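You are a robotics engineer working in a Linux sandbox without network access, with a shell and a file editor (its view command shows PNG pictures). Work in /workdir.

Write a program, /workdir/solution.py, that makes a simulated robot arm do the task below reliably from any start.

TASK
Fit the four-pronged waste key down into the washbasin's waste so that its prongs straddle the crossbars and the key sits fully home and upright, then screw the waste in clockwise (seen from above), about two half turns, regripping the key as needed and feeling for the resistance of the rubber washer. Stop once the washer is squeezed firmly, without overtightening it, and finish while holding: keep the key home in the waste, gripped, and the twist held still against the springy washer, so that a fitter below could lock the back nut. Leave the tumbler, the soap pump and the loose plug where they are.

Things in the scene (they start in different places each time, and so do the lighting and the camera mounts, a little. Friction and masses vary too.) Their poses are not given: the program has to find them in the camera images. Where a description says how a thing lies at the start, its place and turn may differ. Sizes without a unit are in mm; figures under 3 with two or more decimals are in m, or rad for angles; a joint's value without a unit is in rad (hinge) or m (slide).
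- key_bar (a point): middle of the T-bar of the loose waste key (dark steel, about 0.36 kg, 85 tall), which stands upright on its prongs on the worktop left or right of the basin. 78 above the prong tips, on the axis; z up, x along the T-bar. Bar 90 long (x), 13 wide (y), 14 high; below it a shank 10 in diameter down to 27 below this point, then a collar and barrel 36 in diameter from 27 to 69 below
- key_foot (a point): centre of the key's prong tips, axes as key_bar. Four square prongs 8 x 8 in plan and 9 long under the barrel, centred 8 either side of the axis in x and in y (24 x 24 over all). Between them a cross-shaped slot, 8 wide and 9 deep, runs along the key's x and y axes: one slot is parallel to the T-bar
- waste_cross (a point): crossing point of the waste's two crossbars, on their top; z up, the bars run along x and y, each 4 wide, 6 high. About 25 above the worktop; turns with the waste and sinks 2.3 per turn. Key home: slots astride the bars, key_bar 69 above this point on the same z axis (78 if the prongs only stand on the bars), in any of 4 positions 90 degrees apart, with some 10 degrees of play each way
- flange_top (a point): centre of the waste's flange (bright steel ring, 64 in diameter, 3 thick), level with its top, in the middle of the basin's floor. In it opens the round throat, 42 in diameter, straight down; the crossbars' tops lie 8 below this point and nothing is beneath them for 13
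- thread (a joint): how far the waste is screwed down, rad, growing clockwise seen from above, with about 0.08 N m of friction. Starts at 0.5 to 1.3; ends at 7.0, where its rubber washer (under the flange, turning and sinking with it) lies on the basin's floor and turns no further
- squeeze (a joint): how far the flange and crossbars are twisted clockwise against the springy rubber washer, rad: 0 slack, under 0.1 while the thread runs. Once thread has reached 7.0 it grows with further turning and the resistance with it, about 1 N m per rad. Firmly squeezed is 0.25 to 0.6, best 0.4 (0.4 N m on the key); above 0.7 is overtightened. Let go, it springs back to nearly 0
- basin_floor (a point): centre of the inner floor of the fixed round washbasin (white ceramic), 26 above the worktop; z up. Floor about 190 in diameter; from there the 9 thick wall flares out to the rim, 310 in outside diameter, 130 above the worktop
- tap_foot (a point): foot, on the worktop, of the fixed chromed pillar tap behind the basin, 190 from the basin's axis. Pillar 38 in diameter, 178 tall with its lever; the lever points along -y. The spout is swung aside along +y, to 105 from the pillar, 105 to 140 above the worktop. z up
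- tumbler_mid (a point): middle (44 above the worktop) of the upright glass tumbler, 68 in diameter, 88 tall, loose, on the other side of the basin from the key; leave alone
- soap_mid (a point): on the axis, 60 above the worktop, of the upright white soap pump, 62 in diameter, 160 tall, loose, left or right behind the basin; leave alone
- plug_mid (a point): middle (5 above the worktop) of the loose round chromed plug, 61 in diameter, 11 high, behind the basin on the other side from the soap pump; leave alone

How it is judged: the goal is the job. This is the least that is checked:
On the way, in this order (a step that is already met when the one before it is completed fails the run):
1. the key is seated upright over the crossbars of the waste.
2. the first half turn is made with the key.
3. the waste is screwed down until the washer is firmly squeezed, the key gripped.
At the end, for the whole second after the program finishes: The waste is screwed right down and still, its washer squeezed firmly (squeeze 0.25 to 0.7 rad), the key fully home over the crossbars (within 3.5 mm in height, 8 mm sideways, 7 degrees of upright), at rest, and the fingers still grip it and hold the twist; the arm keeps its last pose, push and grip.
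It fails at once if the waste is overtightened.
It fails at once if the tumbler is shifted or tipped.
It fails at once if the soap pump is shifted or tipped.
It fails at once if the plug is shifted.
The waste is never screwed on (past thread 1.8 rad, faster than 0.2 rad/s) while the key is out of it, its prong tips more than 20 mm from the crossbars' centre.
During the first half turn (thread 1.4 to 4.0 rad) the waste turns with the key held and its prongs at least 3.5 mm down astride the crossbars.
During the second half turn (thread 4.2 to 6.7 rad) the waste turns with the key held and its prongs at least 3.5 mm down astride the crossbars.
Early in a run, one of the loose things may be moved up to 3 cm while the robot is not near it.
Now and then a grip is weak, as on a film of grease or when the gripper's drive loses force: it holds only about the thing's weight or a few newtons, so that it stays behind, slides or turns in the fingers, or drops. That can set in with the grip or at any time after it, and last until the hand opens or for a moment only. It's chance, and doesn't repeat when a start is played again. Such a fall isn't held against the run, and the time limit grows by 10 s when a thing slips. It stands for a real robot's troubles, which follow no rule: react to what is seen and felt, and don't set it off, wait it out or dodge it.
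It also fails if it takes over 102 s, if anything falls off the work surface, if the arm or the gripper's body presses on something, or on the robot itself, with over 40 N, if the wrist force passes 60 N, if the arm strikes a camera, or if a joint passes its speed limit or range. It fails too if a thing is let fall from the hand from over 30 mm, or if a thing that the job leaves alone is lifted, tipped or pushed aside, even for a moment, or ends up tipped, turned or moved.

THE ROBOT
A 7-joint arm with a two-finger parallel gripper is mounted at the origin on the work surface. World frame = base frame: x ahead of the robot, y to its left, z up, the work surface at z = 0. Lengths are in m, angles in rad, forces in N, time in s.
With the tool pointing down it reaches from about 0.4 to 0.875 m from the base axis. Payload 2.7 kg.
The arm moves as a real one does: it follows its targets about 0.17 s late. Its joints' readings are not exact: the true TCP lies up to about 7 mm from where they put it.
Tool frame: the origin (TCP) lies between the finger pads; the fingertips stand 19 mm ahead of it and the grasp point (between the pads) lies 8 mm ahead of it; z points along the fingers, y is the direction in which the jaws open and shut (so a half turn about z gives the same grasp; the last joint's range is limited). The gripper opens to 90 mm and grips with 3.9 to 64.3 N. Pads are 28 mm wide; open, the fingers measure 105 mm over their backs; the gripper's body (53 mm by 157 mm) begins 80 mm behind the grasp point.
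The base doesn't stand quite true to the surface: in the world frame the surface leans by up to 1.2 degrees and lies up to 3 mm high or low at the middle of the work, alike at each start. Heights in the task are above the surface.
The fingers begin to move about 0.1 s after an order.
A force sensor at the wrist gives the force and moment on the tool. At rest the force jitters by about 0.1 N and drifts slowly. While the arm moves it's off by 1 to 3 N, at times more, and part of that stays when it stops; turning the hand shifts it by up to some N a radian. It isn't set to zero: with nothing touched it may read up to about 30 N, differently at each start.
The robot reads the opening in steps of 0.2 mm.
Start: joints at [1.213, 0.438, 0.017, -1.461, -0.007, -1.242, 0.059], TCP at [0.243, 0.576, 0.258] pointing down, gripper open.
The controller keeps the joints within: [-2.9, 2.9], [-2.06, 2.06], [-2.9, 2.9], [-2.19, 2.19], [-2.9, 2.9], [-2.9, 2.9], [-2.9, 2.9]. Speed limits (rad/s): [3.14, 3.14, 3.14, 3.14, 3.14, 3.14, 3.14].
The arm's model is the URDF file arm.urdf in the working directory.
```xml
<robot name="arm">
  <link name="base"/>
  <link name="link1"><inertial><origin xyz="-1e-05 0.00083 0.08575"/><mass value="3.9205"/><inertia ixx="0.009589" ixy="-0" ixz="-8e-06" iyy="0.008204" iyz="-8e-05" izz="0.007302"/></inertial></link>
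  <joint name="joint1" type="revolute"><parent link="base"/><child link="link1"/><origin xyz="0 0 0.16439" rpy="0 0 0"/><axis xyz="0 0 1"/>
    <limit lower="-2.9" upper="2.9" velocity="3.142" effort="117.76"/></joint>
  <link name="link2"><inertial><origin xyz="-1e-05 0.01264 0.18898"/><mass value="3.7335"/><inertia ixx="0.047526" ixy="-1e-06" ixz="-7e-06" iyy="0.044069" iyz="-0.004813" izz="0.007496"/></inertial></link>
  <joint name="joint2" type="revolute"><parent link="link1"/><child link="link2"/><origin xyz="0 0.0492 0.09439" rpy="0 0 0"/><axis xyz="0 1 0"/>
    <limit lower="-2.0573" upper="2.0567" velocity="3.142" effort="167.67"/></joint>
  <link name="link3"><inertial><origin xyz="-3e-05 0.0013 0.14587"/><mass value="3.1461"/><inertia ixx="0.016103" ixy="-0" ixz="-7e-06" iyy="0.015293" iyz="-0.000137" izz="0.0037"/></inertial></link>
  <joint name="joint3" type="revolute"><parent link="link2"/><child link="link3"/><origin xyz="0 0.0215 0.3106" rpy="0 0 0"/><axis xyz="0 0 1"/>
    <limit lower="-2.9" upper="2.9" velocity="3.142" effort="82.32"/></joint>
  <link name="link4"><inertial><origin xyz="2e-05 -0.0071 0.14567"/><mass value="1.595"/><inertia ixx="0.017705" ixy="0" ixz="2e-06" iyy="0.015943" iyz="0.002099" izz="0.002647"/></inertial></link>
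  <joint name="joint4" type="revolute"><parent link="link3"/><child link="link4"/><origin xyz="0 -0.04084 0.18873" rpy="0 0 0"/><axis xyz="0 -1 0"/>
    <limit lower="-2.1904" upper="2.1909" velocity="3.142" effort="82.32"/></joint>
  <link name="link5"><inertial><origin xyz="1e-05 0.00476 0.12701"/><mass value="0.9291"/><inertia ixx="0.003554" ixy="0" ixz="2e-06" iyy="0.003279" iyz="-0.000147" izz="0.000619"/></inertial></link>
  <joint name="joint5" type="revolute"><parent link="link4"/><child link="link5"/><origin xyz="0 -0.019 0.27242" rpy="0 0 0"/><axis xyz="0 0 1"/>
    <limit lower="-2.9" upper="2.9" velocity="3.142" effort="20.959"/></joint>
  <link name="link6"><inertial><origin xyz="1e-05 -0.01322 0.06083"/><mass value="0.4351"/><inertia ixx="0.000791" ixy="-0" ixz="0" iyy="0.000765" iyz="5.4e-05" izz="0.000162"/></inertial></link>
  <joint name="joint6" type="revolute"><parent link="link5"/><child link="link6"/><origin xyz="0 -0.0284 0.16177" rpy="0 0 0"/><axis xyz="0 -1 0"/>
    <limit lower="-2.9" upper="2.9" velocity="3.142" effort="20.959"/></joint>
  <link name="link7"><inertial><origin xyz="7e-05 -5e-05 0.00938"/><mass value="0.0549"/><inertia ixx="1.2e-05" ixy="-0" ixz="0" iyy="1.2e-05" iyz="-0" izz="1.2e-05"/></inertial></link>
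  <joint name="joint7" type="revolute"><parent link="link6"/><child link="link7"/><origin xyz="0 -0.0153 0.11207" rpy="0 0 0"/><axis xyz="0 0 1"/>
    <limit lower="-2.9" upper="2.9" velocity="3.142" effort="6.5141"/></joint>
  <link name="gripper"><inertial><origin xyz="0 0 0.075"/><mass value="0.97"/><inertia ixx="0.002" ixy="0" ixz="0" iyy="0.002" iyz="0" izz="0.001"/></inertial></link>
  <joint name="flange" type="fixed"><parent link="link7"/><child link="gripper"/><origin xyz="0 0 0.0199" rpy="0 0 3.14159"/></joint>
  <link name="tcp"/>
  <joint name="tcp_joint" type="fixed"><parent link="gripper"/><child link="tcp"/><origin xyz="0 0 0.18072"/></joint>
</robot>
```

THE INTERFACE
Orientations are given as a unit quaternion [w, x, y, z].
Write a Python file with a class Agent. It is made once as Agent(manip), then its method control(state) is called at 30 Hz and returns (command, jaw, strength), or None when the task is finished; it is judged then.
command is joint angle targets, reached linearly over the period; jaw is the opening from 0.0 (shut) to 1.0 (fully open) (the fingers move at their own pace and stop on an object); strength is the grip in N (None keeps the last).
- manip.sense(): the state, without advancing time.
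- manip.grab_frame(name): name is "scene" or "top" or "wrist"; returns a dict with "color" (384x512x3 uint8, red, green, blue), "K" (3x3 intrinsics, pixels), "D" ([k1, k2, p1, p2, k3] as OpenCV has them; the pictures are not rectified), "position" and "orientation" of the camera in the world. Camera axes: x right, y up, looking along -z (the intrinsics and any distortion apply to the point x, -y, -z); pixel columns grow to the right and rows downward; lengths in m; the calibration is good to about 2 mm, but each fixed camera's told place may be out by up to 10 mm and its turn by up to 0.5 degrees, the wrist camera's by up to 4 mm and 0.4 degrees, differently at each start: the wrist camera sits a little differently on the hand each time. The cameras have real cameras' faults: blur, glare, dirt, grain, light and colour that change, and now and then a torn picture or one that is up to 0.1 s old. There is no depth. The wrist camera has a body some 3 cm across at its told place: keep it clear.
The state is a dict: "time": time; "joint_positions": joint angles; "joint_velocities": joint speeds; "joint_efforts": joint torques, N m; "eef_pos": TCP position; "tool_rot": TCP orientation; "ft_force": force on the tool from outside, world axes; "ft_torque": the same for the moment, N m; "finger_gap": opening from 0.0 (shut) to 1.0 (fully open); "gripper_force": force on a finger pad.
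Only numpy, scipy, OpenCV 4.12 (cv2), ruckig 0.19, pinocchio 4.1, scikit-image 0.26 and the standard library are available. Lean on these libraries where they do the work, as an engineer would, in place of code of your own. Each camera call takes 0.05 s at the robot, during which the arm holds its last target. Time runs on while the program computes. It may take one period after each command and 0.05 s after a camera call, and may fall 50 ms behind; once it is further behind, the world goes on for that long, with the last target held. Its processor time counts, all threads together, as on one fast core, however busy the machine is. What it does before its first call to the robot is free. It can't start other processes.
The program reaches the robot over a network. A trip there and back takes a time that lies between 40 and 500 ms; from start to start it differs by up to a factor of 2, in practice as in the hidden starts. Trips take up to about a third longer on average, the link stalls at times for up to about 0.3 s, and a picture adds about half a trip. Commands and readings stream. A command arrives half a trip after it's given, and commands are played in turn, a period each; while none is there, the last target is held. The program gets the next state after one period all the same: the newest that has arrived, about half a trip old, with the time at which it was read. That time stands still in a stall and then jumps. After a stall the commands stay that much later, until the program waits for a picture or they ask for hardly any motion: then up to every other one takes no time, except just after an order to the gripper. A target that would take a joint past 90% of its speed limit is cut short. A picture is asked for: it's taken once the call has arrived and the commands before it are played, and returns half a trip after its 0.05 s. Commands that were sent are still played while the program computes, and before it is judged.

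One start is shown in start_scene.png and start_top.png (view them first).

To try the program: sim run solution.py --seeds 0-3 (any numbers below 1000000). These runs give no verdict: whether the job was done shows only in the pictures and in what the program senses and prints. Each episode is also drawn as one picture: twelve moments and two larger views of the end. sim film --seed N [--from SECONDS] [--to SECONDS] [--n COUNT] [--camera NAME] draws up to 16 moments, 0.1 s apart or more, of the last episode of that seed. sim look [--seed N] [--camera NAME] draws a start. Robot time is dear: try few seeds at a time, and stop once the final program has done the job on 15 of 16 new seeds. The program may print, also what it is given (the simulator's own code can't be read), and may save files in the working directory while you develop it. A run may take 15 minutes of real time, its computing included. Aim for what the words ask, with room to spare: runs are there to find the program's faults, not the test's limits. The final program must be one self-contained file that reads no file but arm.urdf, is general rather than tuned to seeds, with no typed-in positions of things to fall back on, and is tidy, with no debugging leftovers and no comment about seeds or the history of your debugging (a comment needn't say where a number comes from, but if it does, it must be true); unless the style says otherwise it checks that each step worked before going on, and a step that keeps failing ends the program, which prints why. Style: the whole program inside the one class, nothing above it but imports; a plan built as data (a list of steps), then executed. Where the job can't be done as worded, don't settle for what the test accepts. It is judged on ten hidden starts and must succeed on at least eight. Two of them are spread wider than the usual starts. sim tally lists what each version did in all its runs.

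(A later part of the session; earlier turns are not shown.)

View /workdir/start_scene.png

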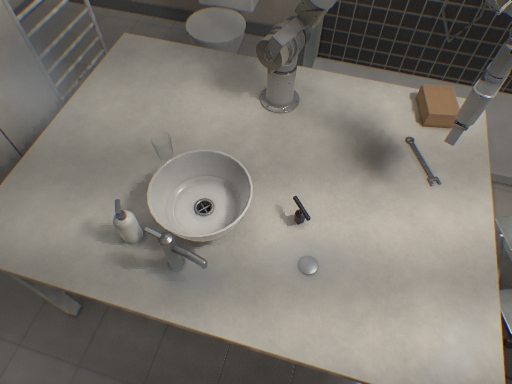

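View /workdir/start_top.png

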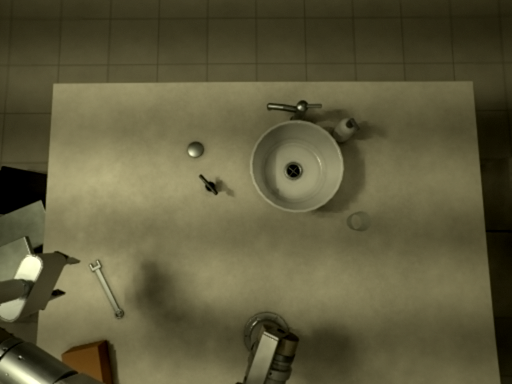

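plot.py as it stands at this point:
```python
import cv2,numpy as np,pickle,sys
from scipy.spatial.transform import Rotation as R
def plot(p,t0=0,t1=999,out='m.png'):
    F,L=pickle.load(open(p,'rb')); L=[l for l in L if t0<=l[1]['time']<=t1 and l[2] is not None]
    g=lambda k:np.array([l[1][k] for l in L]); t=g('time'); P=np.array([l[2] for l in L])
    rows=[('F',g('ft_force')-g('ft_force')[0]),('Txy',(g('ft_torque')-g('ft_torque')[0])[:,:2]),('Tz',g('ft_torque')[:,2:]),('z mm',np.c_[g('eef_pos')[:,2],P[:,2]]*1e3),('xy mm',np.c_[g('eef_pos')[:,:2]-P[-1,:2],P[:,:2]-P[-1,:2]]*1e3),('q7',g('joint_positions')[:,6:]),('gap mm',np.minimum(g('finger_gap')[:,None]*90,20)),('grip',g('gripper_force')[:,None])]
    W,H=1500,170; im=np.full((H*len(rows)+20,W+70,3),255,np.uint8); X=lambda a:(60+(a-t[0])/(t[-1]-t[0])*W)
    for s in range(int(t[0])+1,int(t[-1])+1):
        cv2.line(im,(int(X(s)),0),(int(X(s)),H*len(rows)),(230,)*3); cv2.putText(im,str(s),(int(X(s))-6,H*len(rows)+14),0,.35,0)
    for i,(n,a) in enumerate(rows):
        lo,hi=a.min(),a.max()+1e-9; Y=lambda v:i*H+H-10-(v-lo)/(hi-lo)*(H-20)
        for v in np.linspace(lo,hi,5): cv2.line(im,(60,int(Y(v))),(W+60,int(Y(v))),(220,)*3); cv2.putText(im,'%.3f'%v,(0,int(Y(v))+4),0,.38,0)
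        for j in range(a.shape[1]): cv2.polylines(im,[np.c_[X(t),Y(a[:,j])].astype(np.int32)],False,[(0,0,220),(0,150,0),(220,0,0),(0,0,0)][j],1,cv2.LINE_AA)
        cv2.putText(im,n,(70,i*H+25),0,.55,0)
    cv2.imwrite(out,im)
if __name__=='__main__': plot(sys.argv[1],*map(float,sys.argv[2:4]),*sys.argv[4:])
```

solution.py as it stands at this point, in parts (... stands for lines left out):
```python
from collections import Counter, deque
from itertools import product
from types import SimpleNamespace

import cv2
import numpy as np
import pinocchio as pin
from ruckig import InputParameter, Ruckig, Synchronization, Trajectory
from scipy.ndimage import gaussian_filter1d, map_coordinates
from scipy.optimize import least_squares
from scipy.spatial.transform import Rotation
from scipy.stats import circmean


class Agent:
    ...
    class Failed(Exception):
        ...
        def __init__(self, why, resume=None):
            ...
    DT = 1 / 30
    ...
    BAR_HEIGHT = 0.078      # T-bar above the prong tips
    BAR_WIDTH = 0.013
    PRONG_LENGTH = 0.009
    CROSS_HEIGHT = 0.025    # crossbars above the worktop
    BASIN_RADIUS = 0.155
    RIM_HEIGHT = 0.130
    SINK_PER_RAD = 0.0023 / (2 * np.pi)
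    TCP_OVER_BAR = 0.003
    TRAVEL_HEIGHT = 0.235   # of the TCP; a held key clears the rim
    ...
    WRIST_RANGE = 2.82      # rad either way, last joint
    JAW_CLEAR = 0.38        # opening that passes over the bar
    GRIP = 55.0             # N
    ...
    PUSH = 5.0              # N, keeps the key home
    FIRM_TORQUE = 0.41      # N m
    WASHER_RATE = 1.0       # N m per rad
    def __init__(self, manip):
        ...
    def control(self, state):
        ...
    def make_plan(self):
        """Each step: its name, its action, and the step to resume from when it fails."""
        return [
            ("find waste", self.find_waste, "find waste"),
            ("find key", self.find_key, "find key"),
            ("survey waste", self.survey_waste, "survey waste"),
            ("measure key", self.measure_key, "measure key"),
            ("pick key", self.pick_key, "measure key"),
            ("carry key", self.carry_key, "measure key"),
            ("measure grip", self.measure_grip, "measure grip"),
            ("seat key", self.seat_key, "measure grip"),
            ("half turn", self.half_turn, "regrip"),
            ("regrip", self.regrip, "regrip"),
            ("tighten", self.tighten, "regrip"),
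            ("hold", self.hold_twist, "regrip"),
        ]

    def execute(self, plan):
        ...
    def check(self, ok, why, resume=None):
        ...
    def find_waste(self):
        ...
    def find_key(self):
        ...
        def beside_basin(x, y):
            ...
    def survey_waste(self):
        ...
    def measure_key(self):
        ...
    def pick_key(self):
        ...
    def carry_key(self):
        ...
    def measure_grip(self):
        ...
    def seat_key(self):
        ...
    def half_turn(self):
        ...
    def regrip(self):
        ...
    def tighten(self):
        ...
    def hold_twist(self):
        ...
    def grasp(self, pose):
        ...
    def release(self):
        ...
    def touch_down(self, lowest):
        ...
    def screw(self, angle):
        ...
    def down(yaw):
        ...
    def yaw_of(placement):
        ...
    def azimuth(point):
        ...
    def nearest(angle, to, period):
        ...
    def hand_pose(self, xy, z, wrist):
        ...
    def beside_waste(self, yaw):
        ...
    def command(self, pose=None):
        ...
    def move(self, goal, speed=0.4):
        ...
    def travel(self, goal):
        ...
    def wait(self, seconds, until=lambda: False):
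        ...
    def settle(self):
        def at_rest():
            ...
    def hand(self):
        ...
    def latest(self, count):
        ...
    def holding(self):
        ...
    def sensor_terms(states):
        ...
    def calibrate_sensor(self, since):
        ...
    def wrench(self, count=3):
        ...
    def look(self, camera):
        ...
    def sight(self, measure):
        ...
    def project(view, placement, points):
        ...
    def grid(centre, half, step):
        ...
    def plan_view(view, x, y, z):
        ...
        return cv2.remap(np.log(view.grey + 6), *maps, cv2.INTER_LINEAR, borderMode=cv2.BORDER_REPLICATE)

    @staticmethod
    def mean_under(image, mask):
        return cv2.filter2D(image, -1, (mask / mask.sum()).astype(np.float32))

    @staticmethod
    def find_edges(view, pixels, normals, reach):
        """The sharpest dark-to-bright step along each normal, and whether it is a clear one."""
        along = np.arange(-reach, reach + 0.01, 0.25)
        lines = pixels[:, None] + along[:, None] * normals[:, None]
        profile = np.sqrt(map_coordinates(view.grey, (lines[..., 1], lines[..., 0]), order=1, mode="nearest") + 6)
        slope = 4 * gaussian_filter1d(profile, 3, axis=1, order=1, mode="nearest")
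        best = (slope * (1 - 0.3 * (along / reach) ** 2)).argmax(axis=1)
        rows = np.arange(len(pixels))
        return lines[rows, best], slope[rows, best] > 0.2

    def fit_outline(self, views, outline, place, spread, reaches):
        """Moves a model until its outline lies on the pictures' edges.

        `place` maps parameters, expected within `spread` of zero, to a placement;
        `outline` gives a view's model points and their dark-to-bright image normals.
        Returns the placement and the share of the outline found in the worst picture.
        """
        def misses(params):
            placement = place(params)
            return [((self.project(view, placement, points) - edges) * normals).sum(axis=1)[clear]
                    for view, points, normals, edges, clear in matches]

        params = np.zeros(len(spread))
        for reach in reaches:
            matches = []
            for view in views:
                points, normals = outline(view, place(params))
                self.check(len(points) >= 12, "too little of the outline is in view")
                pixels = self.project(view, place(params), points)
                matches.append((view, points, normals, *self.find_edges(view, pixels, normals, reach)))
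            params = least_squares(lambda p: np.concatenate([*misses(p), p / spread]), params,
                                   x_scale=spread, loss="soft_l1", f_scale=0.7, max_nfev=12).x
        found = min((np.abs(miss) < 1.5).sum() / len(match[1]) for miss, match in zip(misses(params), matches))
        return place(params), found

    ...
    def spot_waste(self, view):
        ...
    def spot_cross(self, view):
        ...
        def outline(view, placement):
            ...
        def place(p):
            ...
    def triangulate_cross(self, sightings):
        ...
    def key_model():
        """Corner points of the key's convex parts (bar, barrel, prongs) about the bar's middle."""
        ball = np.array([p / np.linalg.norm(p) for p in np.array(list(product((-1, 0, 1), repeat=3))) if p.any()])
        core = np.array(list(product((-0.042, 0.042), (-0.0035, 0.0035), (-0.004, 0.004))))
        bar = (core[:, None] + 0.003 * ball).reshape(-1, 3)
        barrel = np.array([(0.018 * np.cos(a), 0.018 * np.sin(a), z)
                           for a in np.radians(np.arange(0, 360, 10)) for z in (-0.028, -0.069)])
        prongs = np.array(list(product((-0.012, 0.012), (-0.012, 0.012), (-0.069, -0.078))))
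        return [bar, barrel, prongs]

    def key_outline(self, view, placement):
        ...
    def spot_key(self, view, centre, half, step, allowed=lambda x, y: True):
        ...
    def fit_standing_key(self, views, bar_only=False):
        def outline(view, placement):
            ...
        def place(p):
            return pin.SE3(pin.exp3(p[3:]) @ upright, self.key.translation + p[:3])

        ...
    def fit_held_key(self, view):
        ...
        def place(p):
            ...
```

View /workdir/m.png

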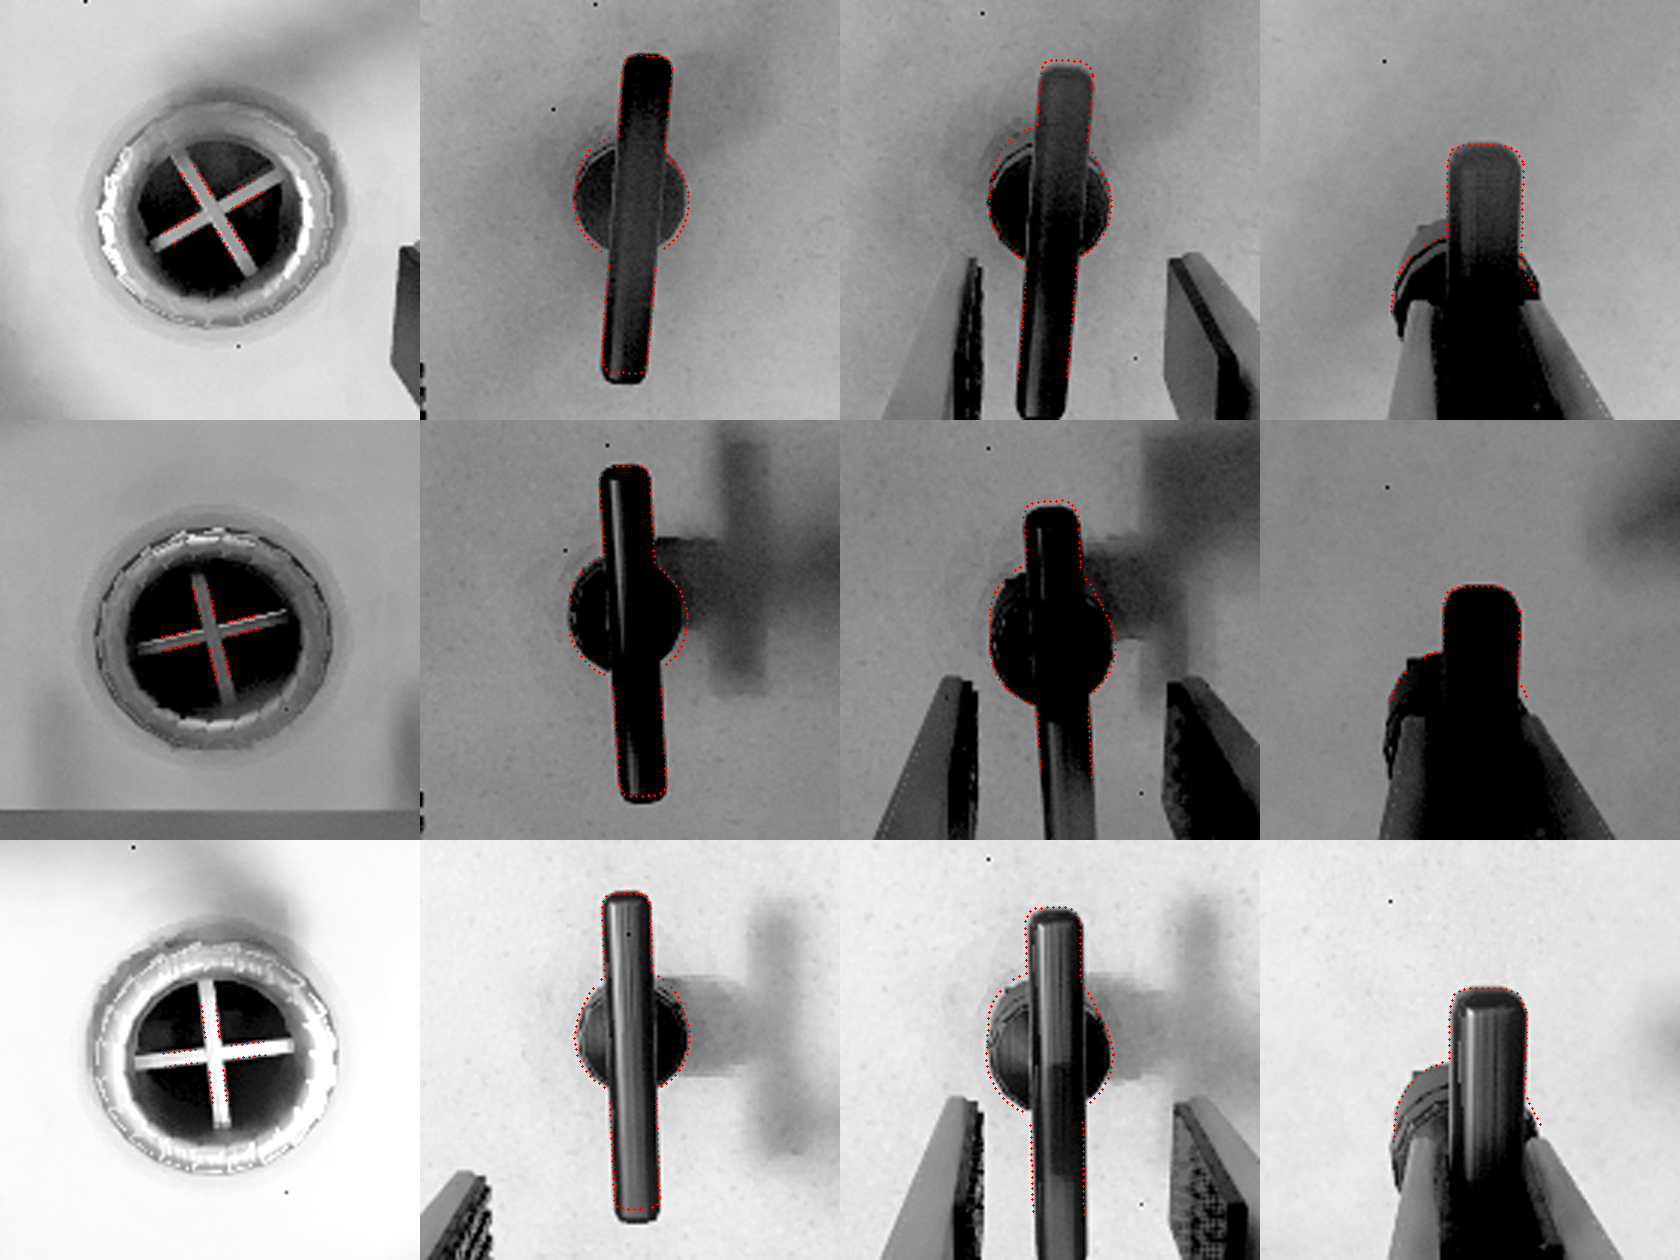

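```bash
cd /workdir; python3 - <<'E'
s=open('solution.py').read()
def rep(a,b):
    global s
    assert s.count(a)==1,a
    s=s.replace(a,b)
rep('''normals, reach):
        """The sharpest dark-to-bright step along each normal, and whether it is a clear one."""''','''normals, reach, outermost):
        """The sharpest (or the outermost) dark-to-bright step along each normal, and whether it is clear."""''')
rep('''        rows = np.arange(len(pixels))
''','''        if outermost:
            peaks = (slope == maximum_filter1d(slope, 5, axis=1)) & (slope > 0.25)
            best = (peaks * (slope > 0.3 * slope.max(axis=1, keepdims=True)) * (along + reach)).argmax(axis=1)
        rows = np.arange(len(pixels))
''')
rep("gaussian_filter1d, map_coordinates","gaussian_filter1d, map_coordinates, maximum_filter1d")
rep("spread, reaches):","spread, reaches, outermost=False):")
rep("normals, reach)))","normals, reach, outermost)))")
rep(".sum(axis=1)[clear]\n",".sum(axis=1)[clear] + params[-1]\n")
rep("        params = np.zeros(len(spread))\n","        spread = np.r_[spread, 0.5]  # the last parameter is how far glare shifts all edges, in pixels\n        params = np.zeros(len(spread))\n")
rep("pin.exp3(p[3:])","pin.exp3(p[3:6])")
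rep("(-0.042, 0.042), (-0.0035, 0.0035), (-0.004, 0.004)","(-0.041, 0.041), (-0.0025, 0.0025), (-0.003, 0.003)")
rep("0.003 * ball","0.004 * ball")
rep("(-0.028, -0.069)","(-0.031, -0.068)")
open('solution.py','w').write(s)
E
python3 t2.py | grep -v '0.025 \]'
cat > hook.py <<'E'

import pickle as _p, os as _os
np.set_printoptions(precision=4,suppress=True,linewidth=170)
_A=Agent
class Agent(_A):
    def __init__(s,m):
        s.log=[];s.frames=[];s.tag=''; _A.__init__(s,m)
    def dump(s):
        n='d/r_%s.pkl'%('%d_%d'%tuple(s.cross[:2]*100) if not _os.path.exists('seed') else open('seed').read().strip()); _p.dump((s.frames,s.log),open(n,'wb'))
    def control(s,st):
        s.log.append((s.tag,st,s.pose.copy(),s.wrench(1) if s.bias is not None else np.zeros(6)))
        try: r=_A.control(s,st)
        except Exception: s.dump(); raise
        if r is None or (st['time']>99 and not hasattr(s,'dd')): s.dd=1; s.dump()
        return r
    def make_plan(s):
        def w(n,f):
            def g():
                s.tag=n; yield from f()
                x={'survey waste':lambda:(s.cross,s.camera_shift),'measure key':lambda:(s.key.translation,s.key.rotation[:,2]),'measure grip':lambda:s.foot,
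                   'seat key':lambda:(s.hand().act(s.foot)-s.cross+(0,0,.009),s.wrench()),'half turn':lambda:(s.hand().act(s.foot)-s.cross,s.wrench()),'hold':lambda:(s.hand().act(s.foot)-s.cross,s.wrench())}.get(n)
                if x: print('%.1f'%s.state['time'],n,str(x()).replace('array',''))
            return g
        return [(p[0],w(p[0],p[1]),*p[2:]) for p in _A.make_plan(s)]
    def look(s,c):
        v=_A.look(s,c); s.frames.append(dict(tag=s.tag,view=v,t=s.state['time'],key=s.key,cross=None if s.cross is None else s.cross.copy())); return v
    def fit_outline(s,views,outline,*a,**k):
        pl,f=_A.fit_outline(s,views,outline,*a,**k); s.frames[-1].update(px=s.project(views[-1],pl,outline(views[-1],pl)[0]),found=f,pl=pl); return pl,f
E
cat > run.sh <<'E'
cat solution.py hook.py $EXTRA > dev.py
for s in "$@"; do echo $s > seed; sim run dev.py --seeds $s | grep -v -e '^1 run' -e 'printed:' | sed 's/(forces smoothed.*limit)//'; done
E
cat > fits.py <<'E'
import cv2,numpy as np,pickle,sys
T=[]
for s in sys.argv[2:]:
    F,L=pickle.load(open(f'd/r_{s}.pkl','rb'))
    for f in F:
        if not any(k in f['tag'] for k in sys.argv[1].split(',')): continue
        g=(255*(f['view'].grey/255)**.6).astype('u1')
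        if 'px' in f:
            c=np.clip(f['px'].mean(0).astype(int)-70,0,[372,244]); im=cv2.cvtColor(cv2.resize(g[c[1]:c[1]+140,c[0]:c[0]+140],(350,350),interpolation=cv2.INTER_CUBIC),8)
            for p in f['px']: cv2.circle(im,tuple(np.round((p-c+.5)*2.5-.5).astype(int).tolist()),1,(0,0,255),-1)
        else: im=cv2.cvtColor(cv2.resize(g[:,64:448],(350,350)),8)
        cv2.putText(im,'%s %s %.1f %.2f'%(s,f['tag'],f['t'],f.get('found',-1)),(4,16),0,.55,(0,255,255)); T.append(im)
while len(T)%4: T.append(T[0]*0)
cv2.imwrite('m.png',np.vstack([np.hstack(T[i:i+4]) for i in range(0,len(T),4)]))
E
bash run.sh 0 11; python3 fits.py measure,regrip 0 11; python3 plot.py d/r_0.pkl 0 200 m1.png
```

```text
[ 0.45  -0.009  0.025] [0.334 0.387 0.078] 0.419635929
[ 0.4624 -0.0106  0.0248] [ 0.0038 -0.0021  0.    ] 1.069484522
   fit [0.3399 0.4133 0.0812] [-0.0194 -0.0044  1.3338] 0.95
   fit [0.3403 0.4122 0.073 ] [-0.0167 -0.0014  1.3338] 0.93
   fit [0.3423 0.4121 0.0811] [-0.0002  0.0864  1.3972] 0.95
[-0.0045 -0.0004  0.0807]
   fit [0.3421 0.4136 0.2368] [0.0002 0.094  1.3965] 0.92
[-0.0033 -0.001   0.0807] 1.333414434
[ 0.537 -0.024  0.025] [0.364 0.291 0.078] 0.406439856
[ 0.5373 -0.0439  0.033 ] [-0.0008  0.001   0.    ] 1.0539883370000003
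   fit [0.3893 0.2827 0.0834] [-0.0145  0.0042  2.8632] 0.90
   fit [0.3888 0.2825 0.0769] [-0.0208  0.0011  2.8618] 0.94
   fit [0.3883 0.2825 0.0812] [ 0.0003 -0.0004 -0.3494] 0.94
[-0.0038  0.0008  0.081 ]
   fit [0.3879 0.2827 0.2368] [-0.0002  0.0029 -0.3485] 0.96
[-0.0039  0.0009  0.081 ] 1.3207641360000002
[0.597 0.066 0.025] [ 0.475 -0.231  0.078] 0.4247164029999997
[0.5967 0.0699 0.0308] [ 0.0027 -0.0009  0.    ] 1.1043725909999997
   fit [ 0.49   -0.2549  0.0839] [-0.0199 -0.0038  1.428 ] 0.98
   fit [ 0.4899 -0.2549  0.0814] [-0.0179 -0.0109  1.4269] 0.94
   fit [ 0.4882 -0.2542  0.0811] [ 0.0007  0.025  -1.7455] 0.95
[ 0.0001 -0.0004  0.081 ]
   fit [ 0.488  -0.2539  0.2368] [-0.0003  0.0227 -1.7451] 0.95
[ 0.0003 -0.0004  0.081 ] 1.3874942089999998
seed 0: ran (63.43 s, 1.04 s of it while the program computed)
  peaks : {'wrist_N': 13.39, 'joint_speed': 0.74}
    14.5 survey waste (([0.5664, 0.0677, 0.0323]), ([ 0.0023, -0.0005,  0.    ]))
    20.4 measure key (([ 0.5599, -0.1701,  0.0827]), ([-0.02  , -0.005 ,  0.9998]))
    29.2 measure grip [-0.001   0.0002  0.081 ]
    37.3 seat key (([ 0.0017,  0.0002, -0.0006]), ([-2.1093, -0.7963, 13.3993, -0.0253,  0.5021, -0.0153]))
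    44.2 half turn (([-0.0004, -0.0004, -0.0106]), ([-3.6683,  0.7922,  5.829 ,  0.2137,  1.0488,  0.0784]))
    61.9 hold (([ 0.0005, -0.0005, -0.0119]), ([-1.8412, -2.3759,  7.7285, -0.594 ,  0.3043,  0.3938]))
    Done: turned 7.18 rad, holding 0.39 N m.
seed 0 drawn, picture: /workdir/pics/film_6_0.png
seed 11: ran (75.83 s, 1.43 s of it while the program computed)
  peaks : {'wrist_N': 19.34, 'joint_speed': 0.68}
    14.2 survey waste (([ 0.4623, -0.0108,  0.0265]), ([ 0.0033, -0.0018,  0.    ]))
    21.3 measure key (([0.3402, 0.4132, 0.0823]), ([-0.0259, -0.0109,  0.9996]))
    29.3 measure grip [-0.0018 -0.0013  0.081 ]
    52.3 seat key (([ 0.0009, -0.0027,  0.0006]), ([-2.9122,  0.4245, 12.0988,  0.1312,  0.5929,  0.0023]))
    60.6 half turn (([ 0.0001,  0.0012, -0.0095]), ([ 1.5471,  6.4223, 12.7889,  1.8085, -0.4214,  0.0956]))
    66.4 s: 'regrip' failed: the key's outline does not match
    68.9 s: 'regrip' failed: too little of the outline is in view
    71.4 s: 'regrip' failed: too little of the outline is in view
    73.9 s: 'regrip' failed: too little of the outline is in view
    Giving up: 'regrip' keeps failing.
seed 11 drawn, picture: /workdir/pics/film_7_11.png
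```

View /workdir/m.png

```bash
cd /workdir; sed -i "s/rows=\[('F',g('ft_force')-g('ft_force')\[0\]),('Txy',(g('ft_torque')-g('ft_torque')\[0\])\[:,:2\]),('Tz',g('ft_torque')\[:,2:\])/Wr=np.array([l[3] for l in L]); rows=[('F',Wr[:,:3]),('Txy',Wr[:,3:5]),('Tz',np.c_[g('ft_torque')[:,2:],Wr[:,5]])/" plot.py; python3 plot.py d/r_0.pkl 30 200 m2.png;python3 plot.py d/r_11.pkl 30.5 61 m3.png
```

View /workdir/m2.png

View /workdir/m3.png

View /workdir/pics/film_6_0.png

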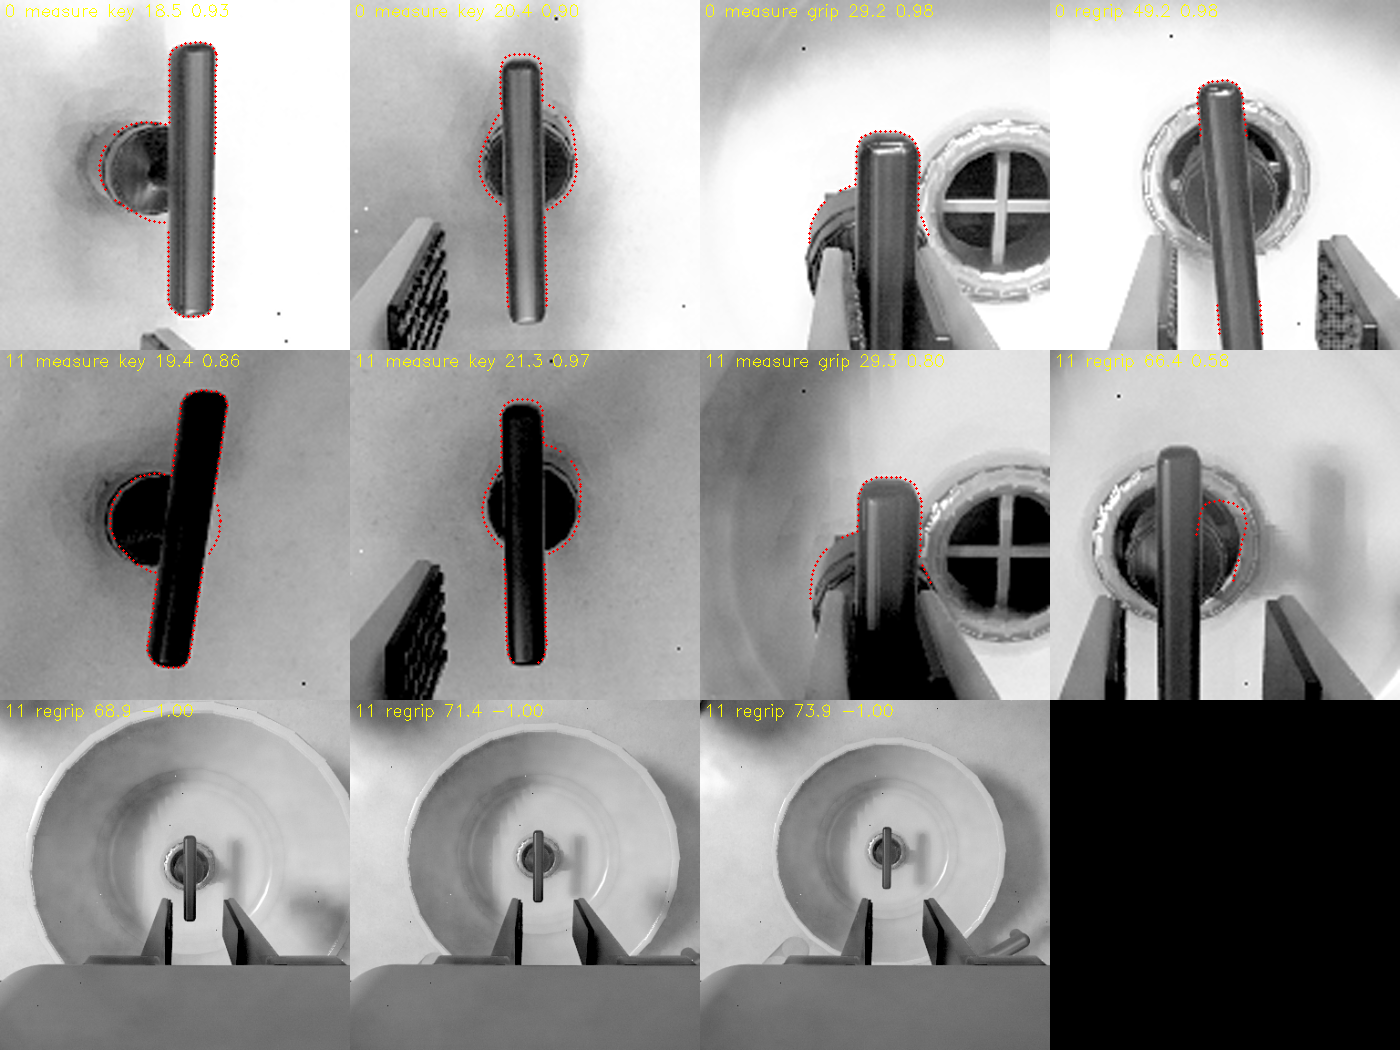

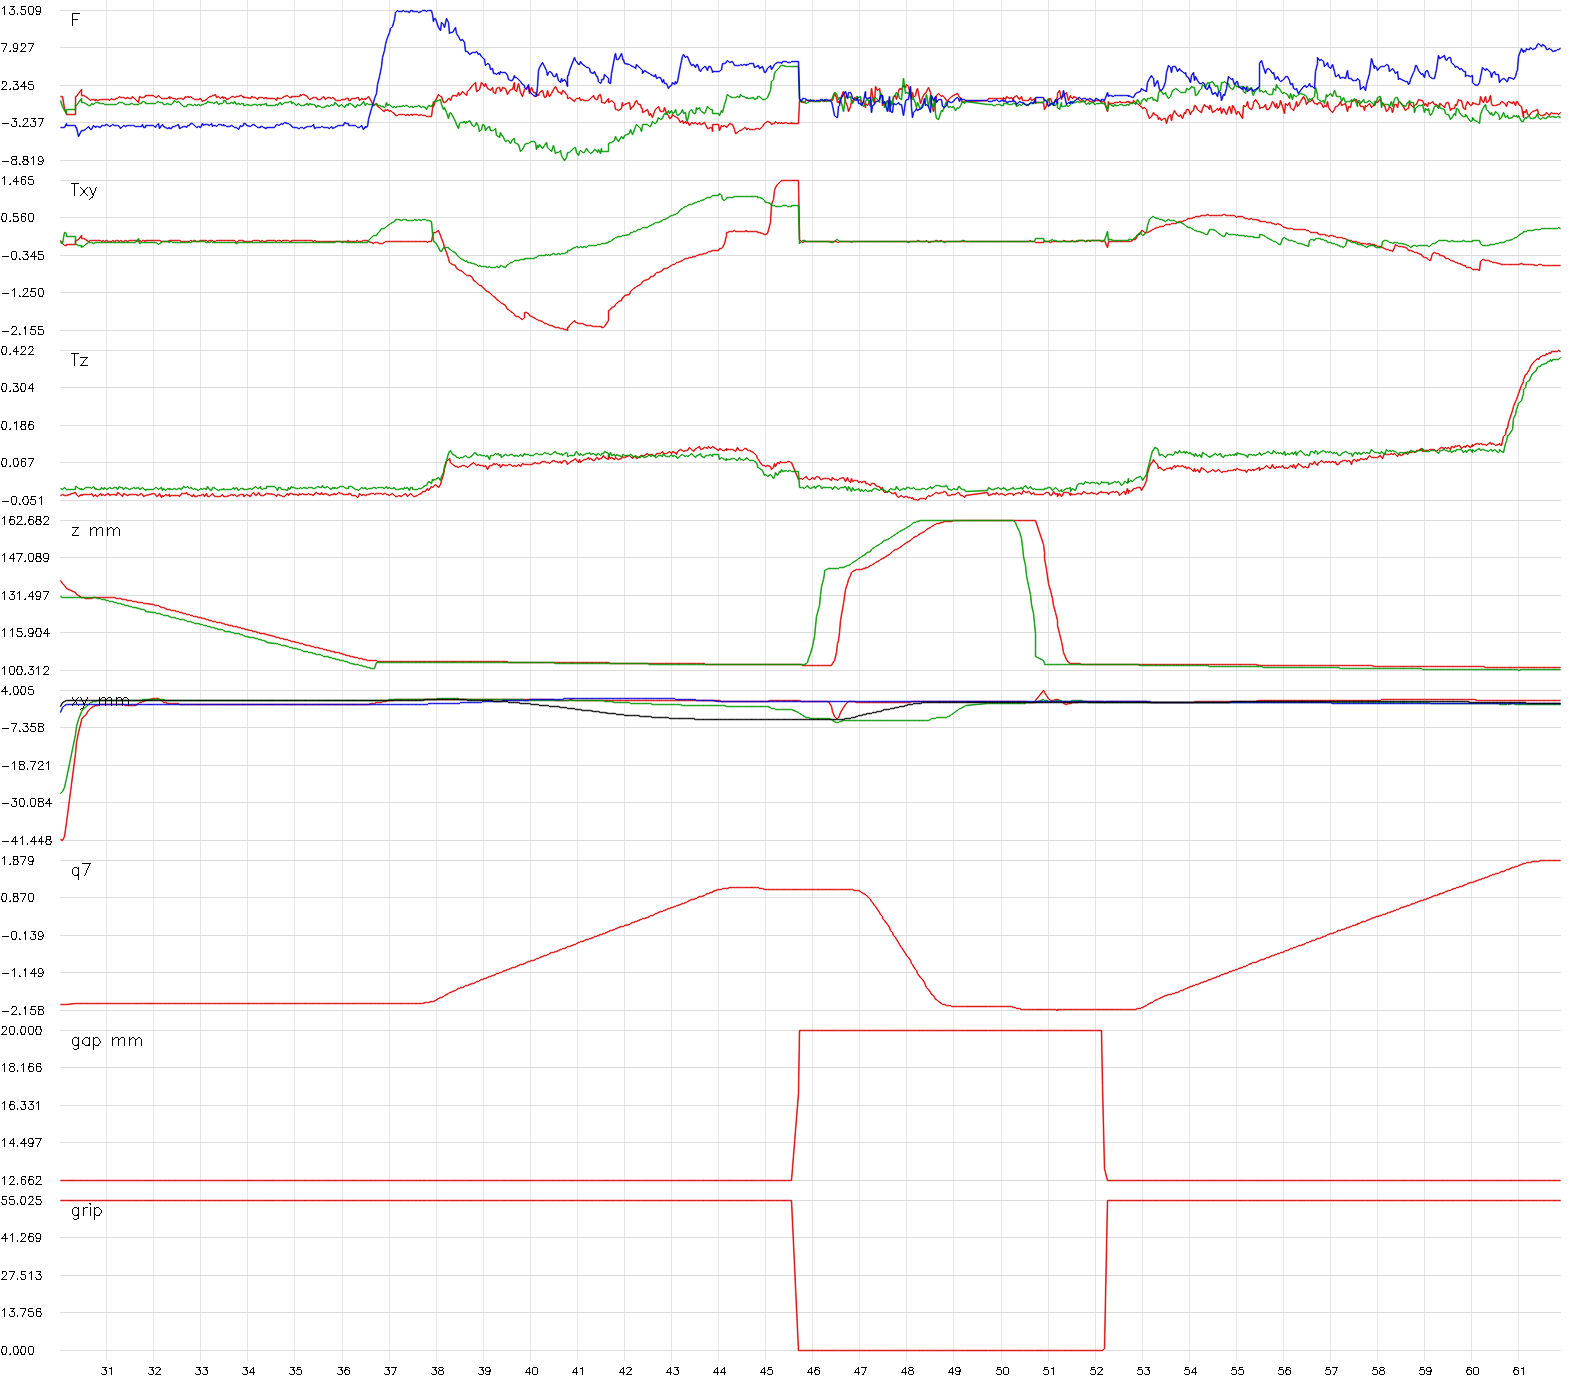

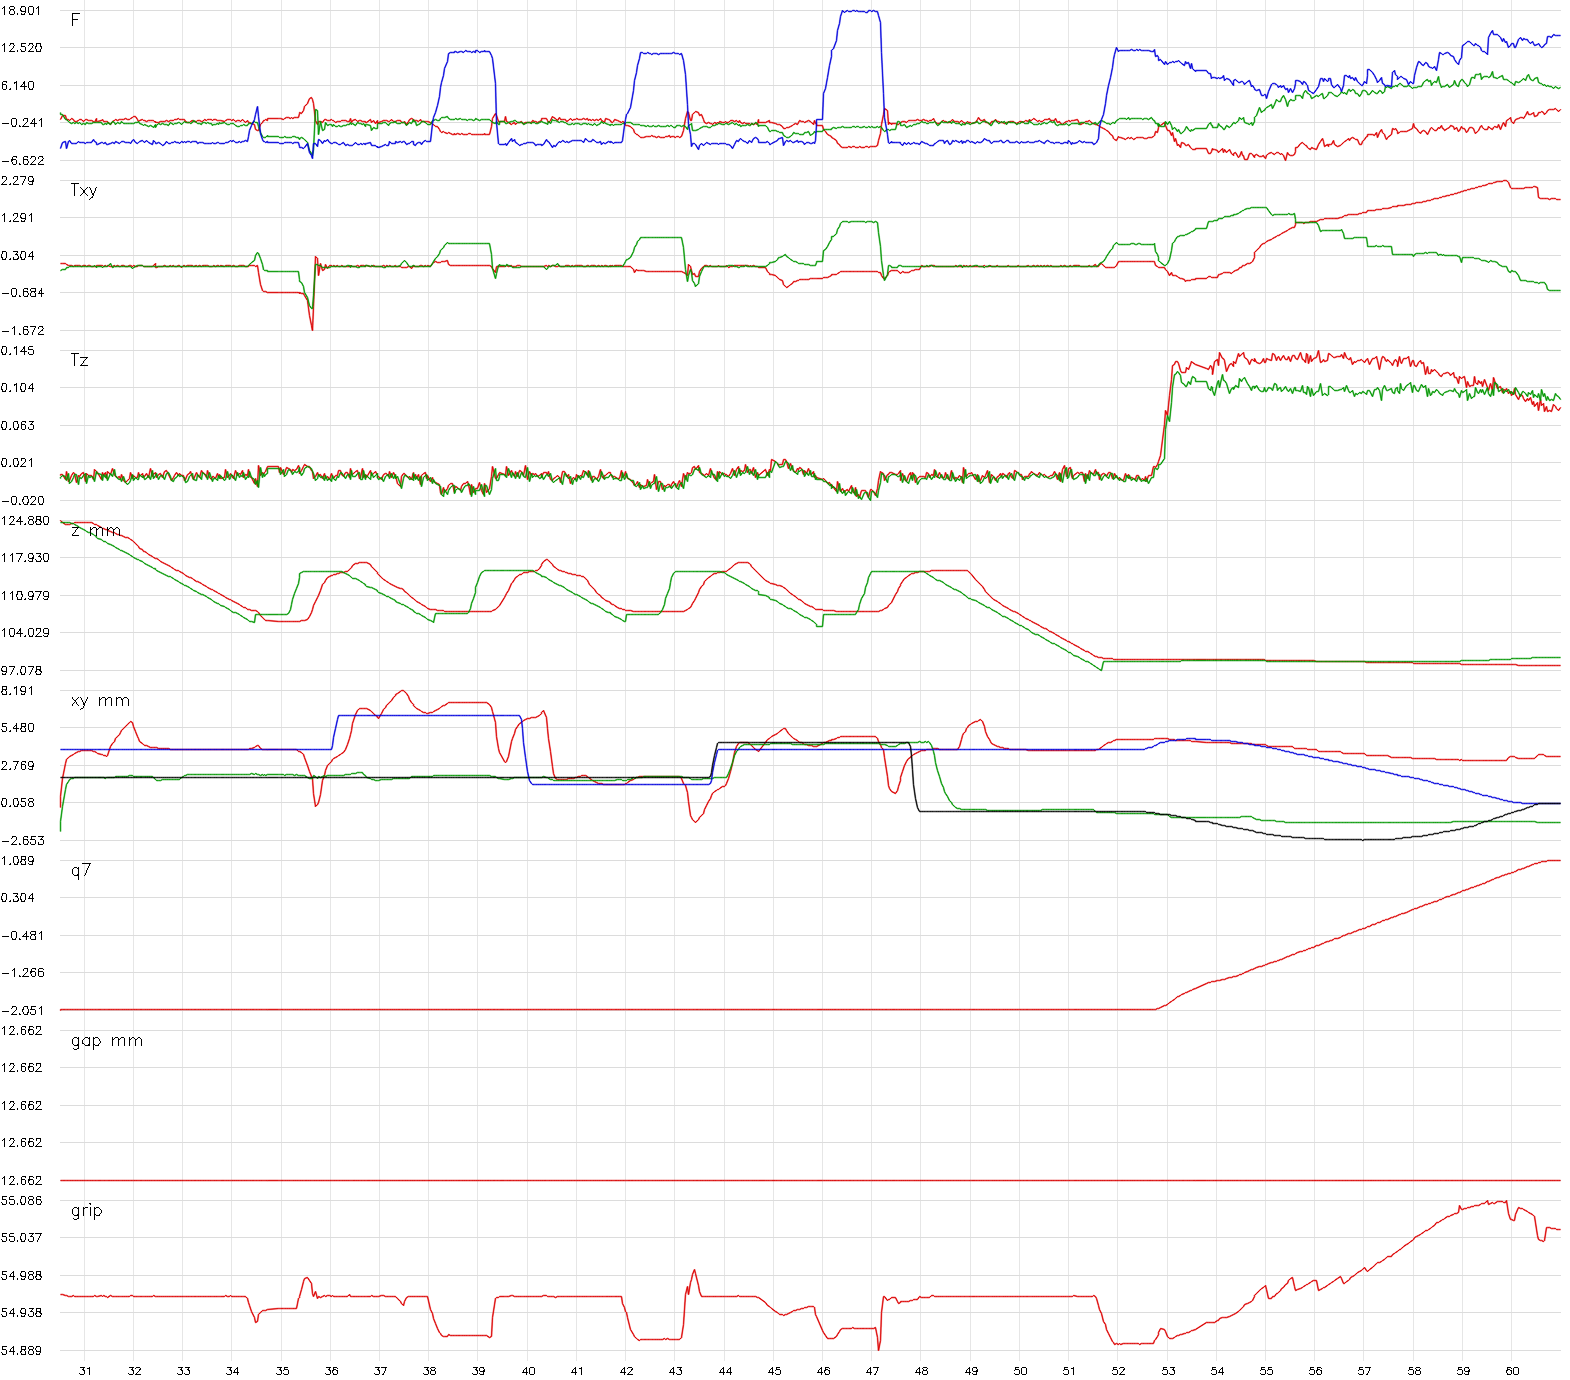

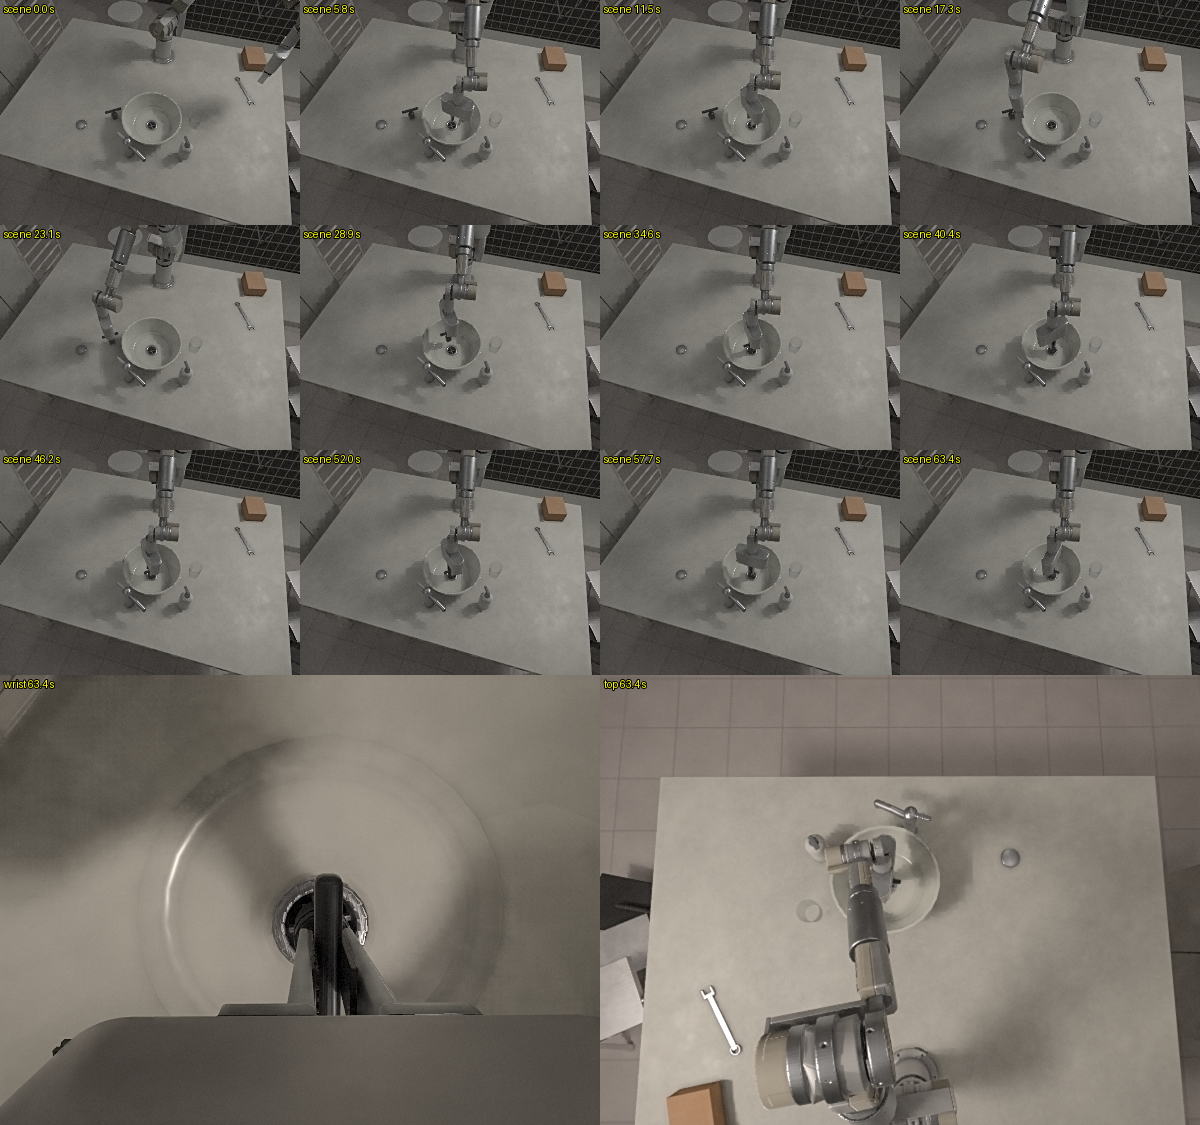

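```bash
cd /workdir; cat > t3.py <<'E'
from solution import *
import pickle,sys
np.set_printoptions(precision=2,suppress=True,linewidth=150)
T=[]
for s in sys.argv[1:]:
    F,L=pickle.load(open(f'd/r_{s}.pkl','rb'))
    a=Agent(SimpleNamespace(sense=lambda:L[0][1]))
    a.cross=F[-1]['cross'].copy()
    S=[a.spot_cross(f['view']) for f in F if f['tag']=='survey waste'][-5:]; a.triangulate_cross(S)
    for x in S:
        x.view.origin=x.view.origin+x.view.hand.rotation@a.camera_shift; print(1e3*(a.spot_cross(x.view).point-a.cross), 1e3*x.view.hand.actInv(x.view.origin))
    for f in F:
        if f['tag']=='measure grip':
            v=f['view'];print('grip',1e3*(a.spot_cross(v).point-a.cross),1e3*v.hand.actInv(v.origin), 1e3*v.hand.actInv(f['pl']).translation,1e3*a.fit_held_key(v))
    row=[]
    for f in [f for f in F if f['tag'].startswith('measure')][:3]:
        g=(255*(f['view'].grey/255)**.5).astype('u1'); c=a.project(f['view'],f['pl'],np.array([[0,0,-.03]]))[0].astype(int)-[35,45]
        im=cv2.cvtColor(cv2.resize(g[c[1]:c[1]+80,c[0]:c[0]+70],None,fx=8,fy=8,interpolation=cv2.INTER_CUBIC),8)
        for p in f['px']: cv2.circle(im,tuple(np.round((p-c+.5)*8-.5).astype(int).tolist()),1,(0,0,255),-1)
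        row.append(im)
    T.append(np.hstack(row))
cv2.imwrite('m.png',np.vstack(T))
E
python3 t3.py 0 11
```

View /workdir/m.png

```text
[ 0.69 -0.01  0.  ] [  73.32  -12.94 -159.82]
[-0.7  -0.03  0.  ] [  72.92  -13.44 -160.85]
[0.06 0.02 0.  ] [  73.22  -13.2  -159.86]
[-0.03 -0.04  0.  ] [  72.81  -12.89 -160.64]
[-0.04  0.06  0.  ] [  73.    -13.13 -160.44]
grip [-0.4   0.71  0.  ] [  73.04  -13.2  -159.71] [-0.67  0.19  3.  ] [-1.    0.19 81.  ]
[0.48 0.14 0.  ] [  74.34  -14.24 -160.02]
[-0.48 -0.04  0.  ] [  73.56  -14.6  -160.74]
[-0.01 -0.03  0.  ] [  74.09  -14.75 -160.74]
[-0.02 -0.05  0.  ] [  74.53  -13.88 -160.45]
[ 0.02 -0.07  0.  ] [  73.98  -14.38 -160.45]
grip [0.25 0.45 0.  ] [  73.87  -15.11 -159.77] [-0.66 -1.33  3.  ] [-1.83 -1.33 80.99]
```

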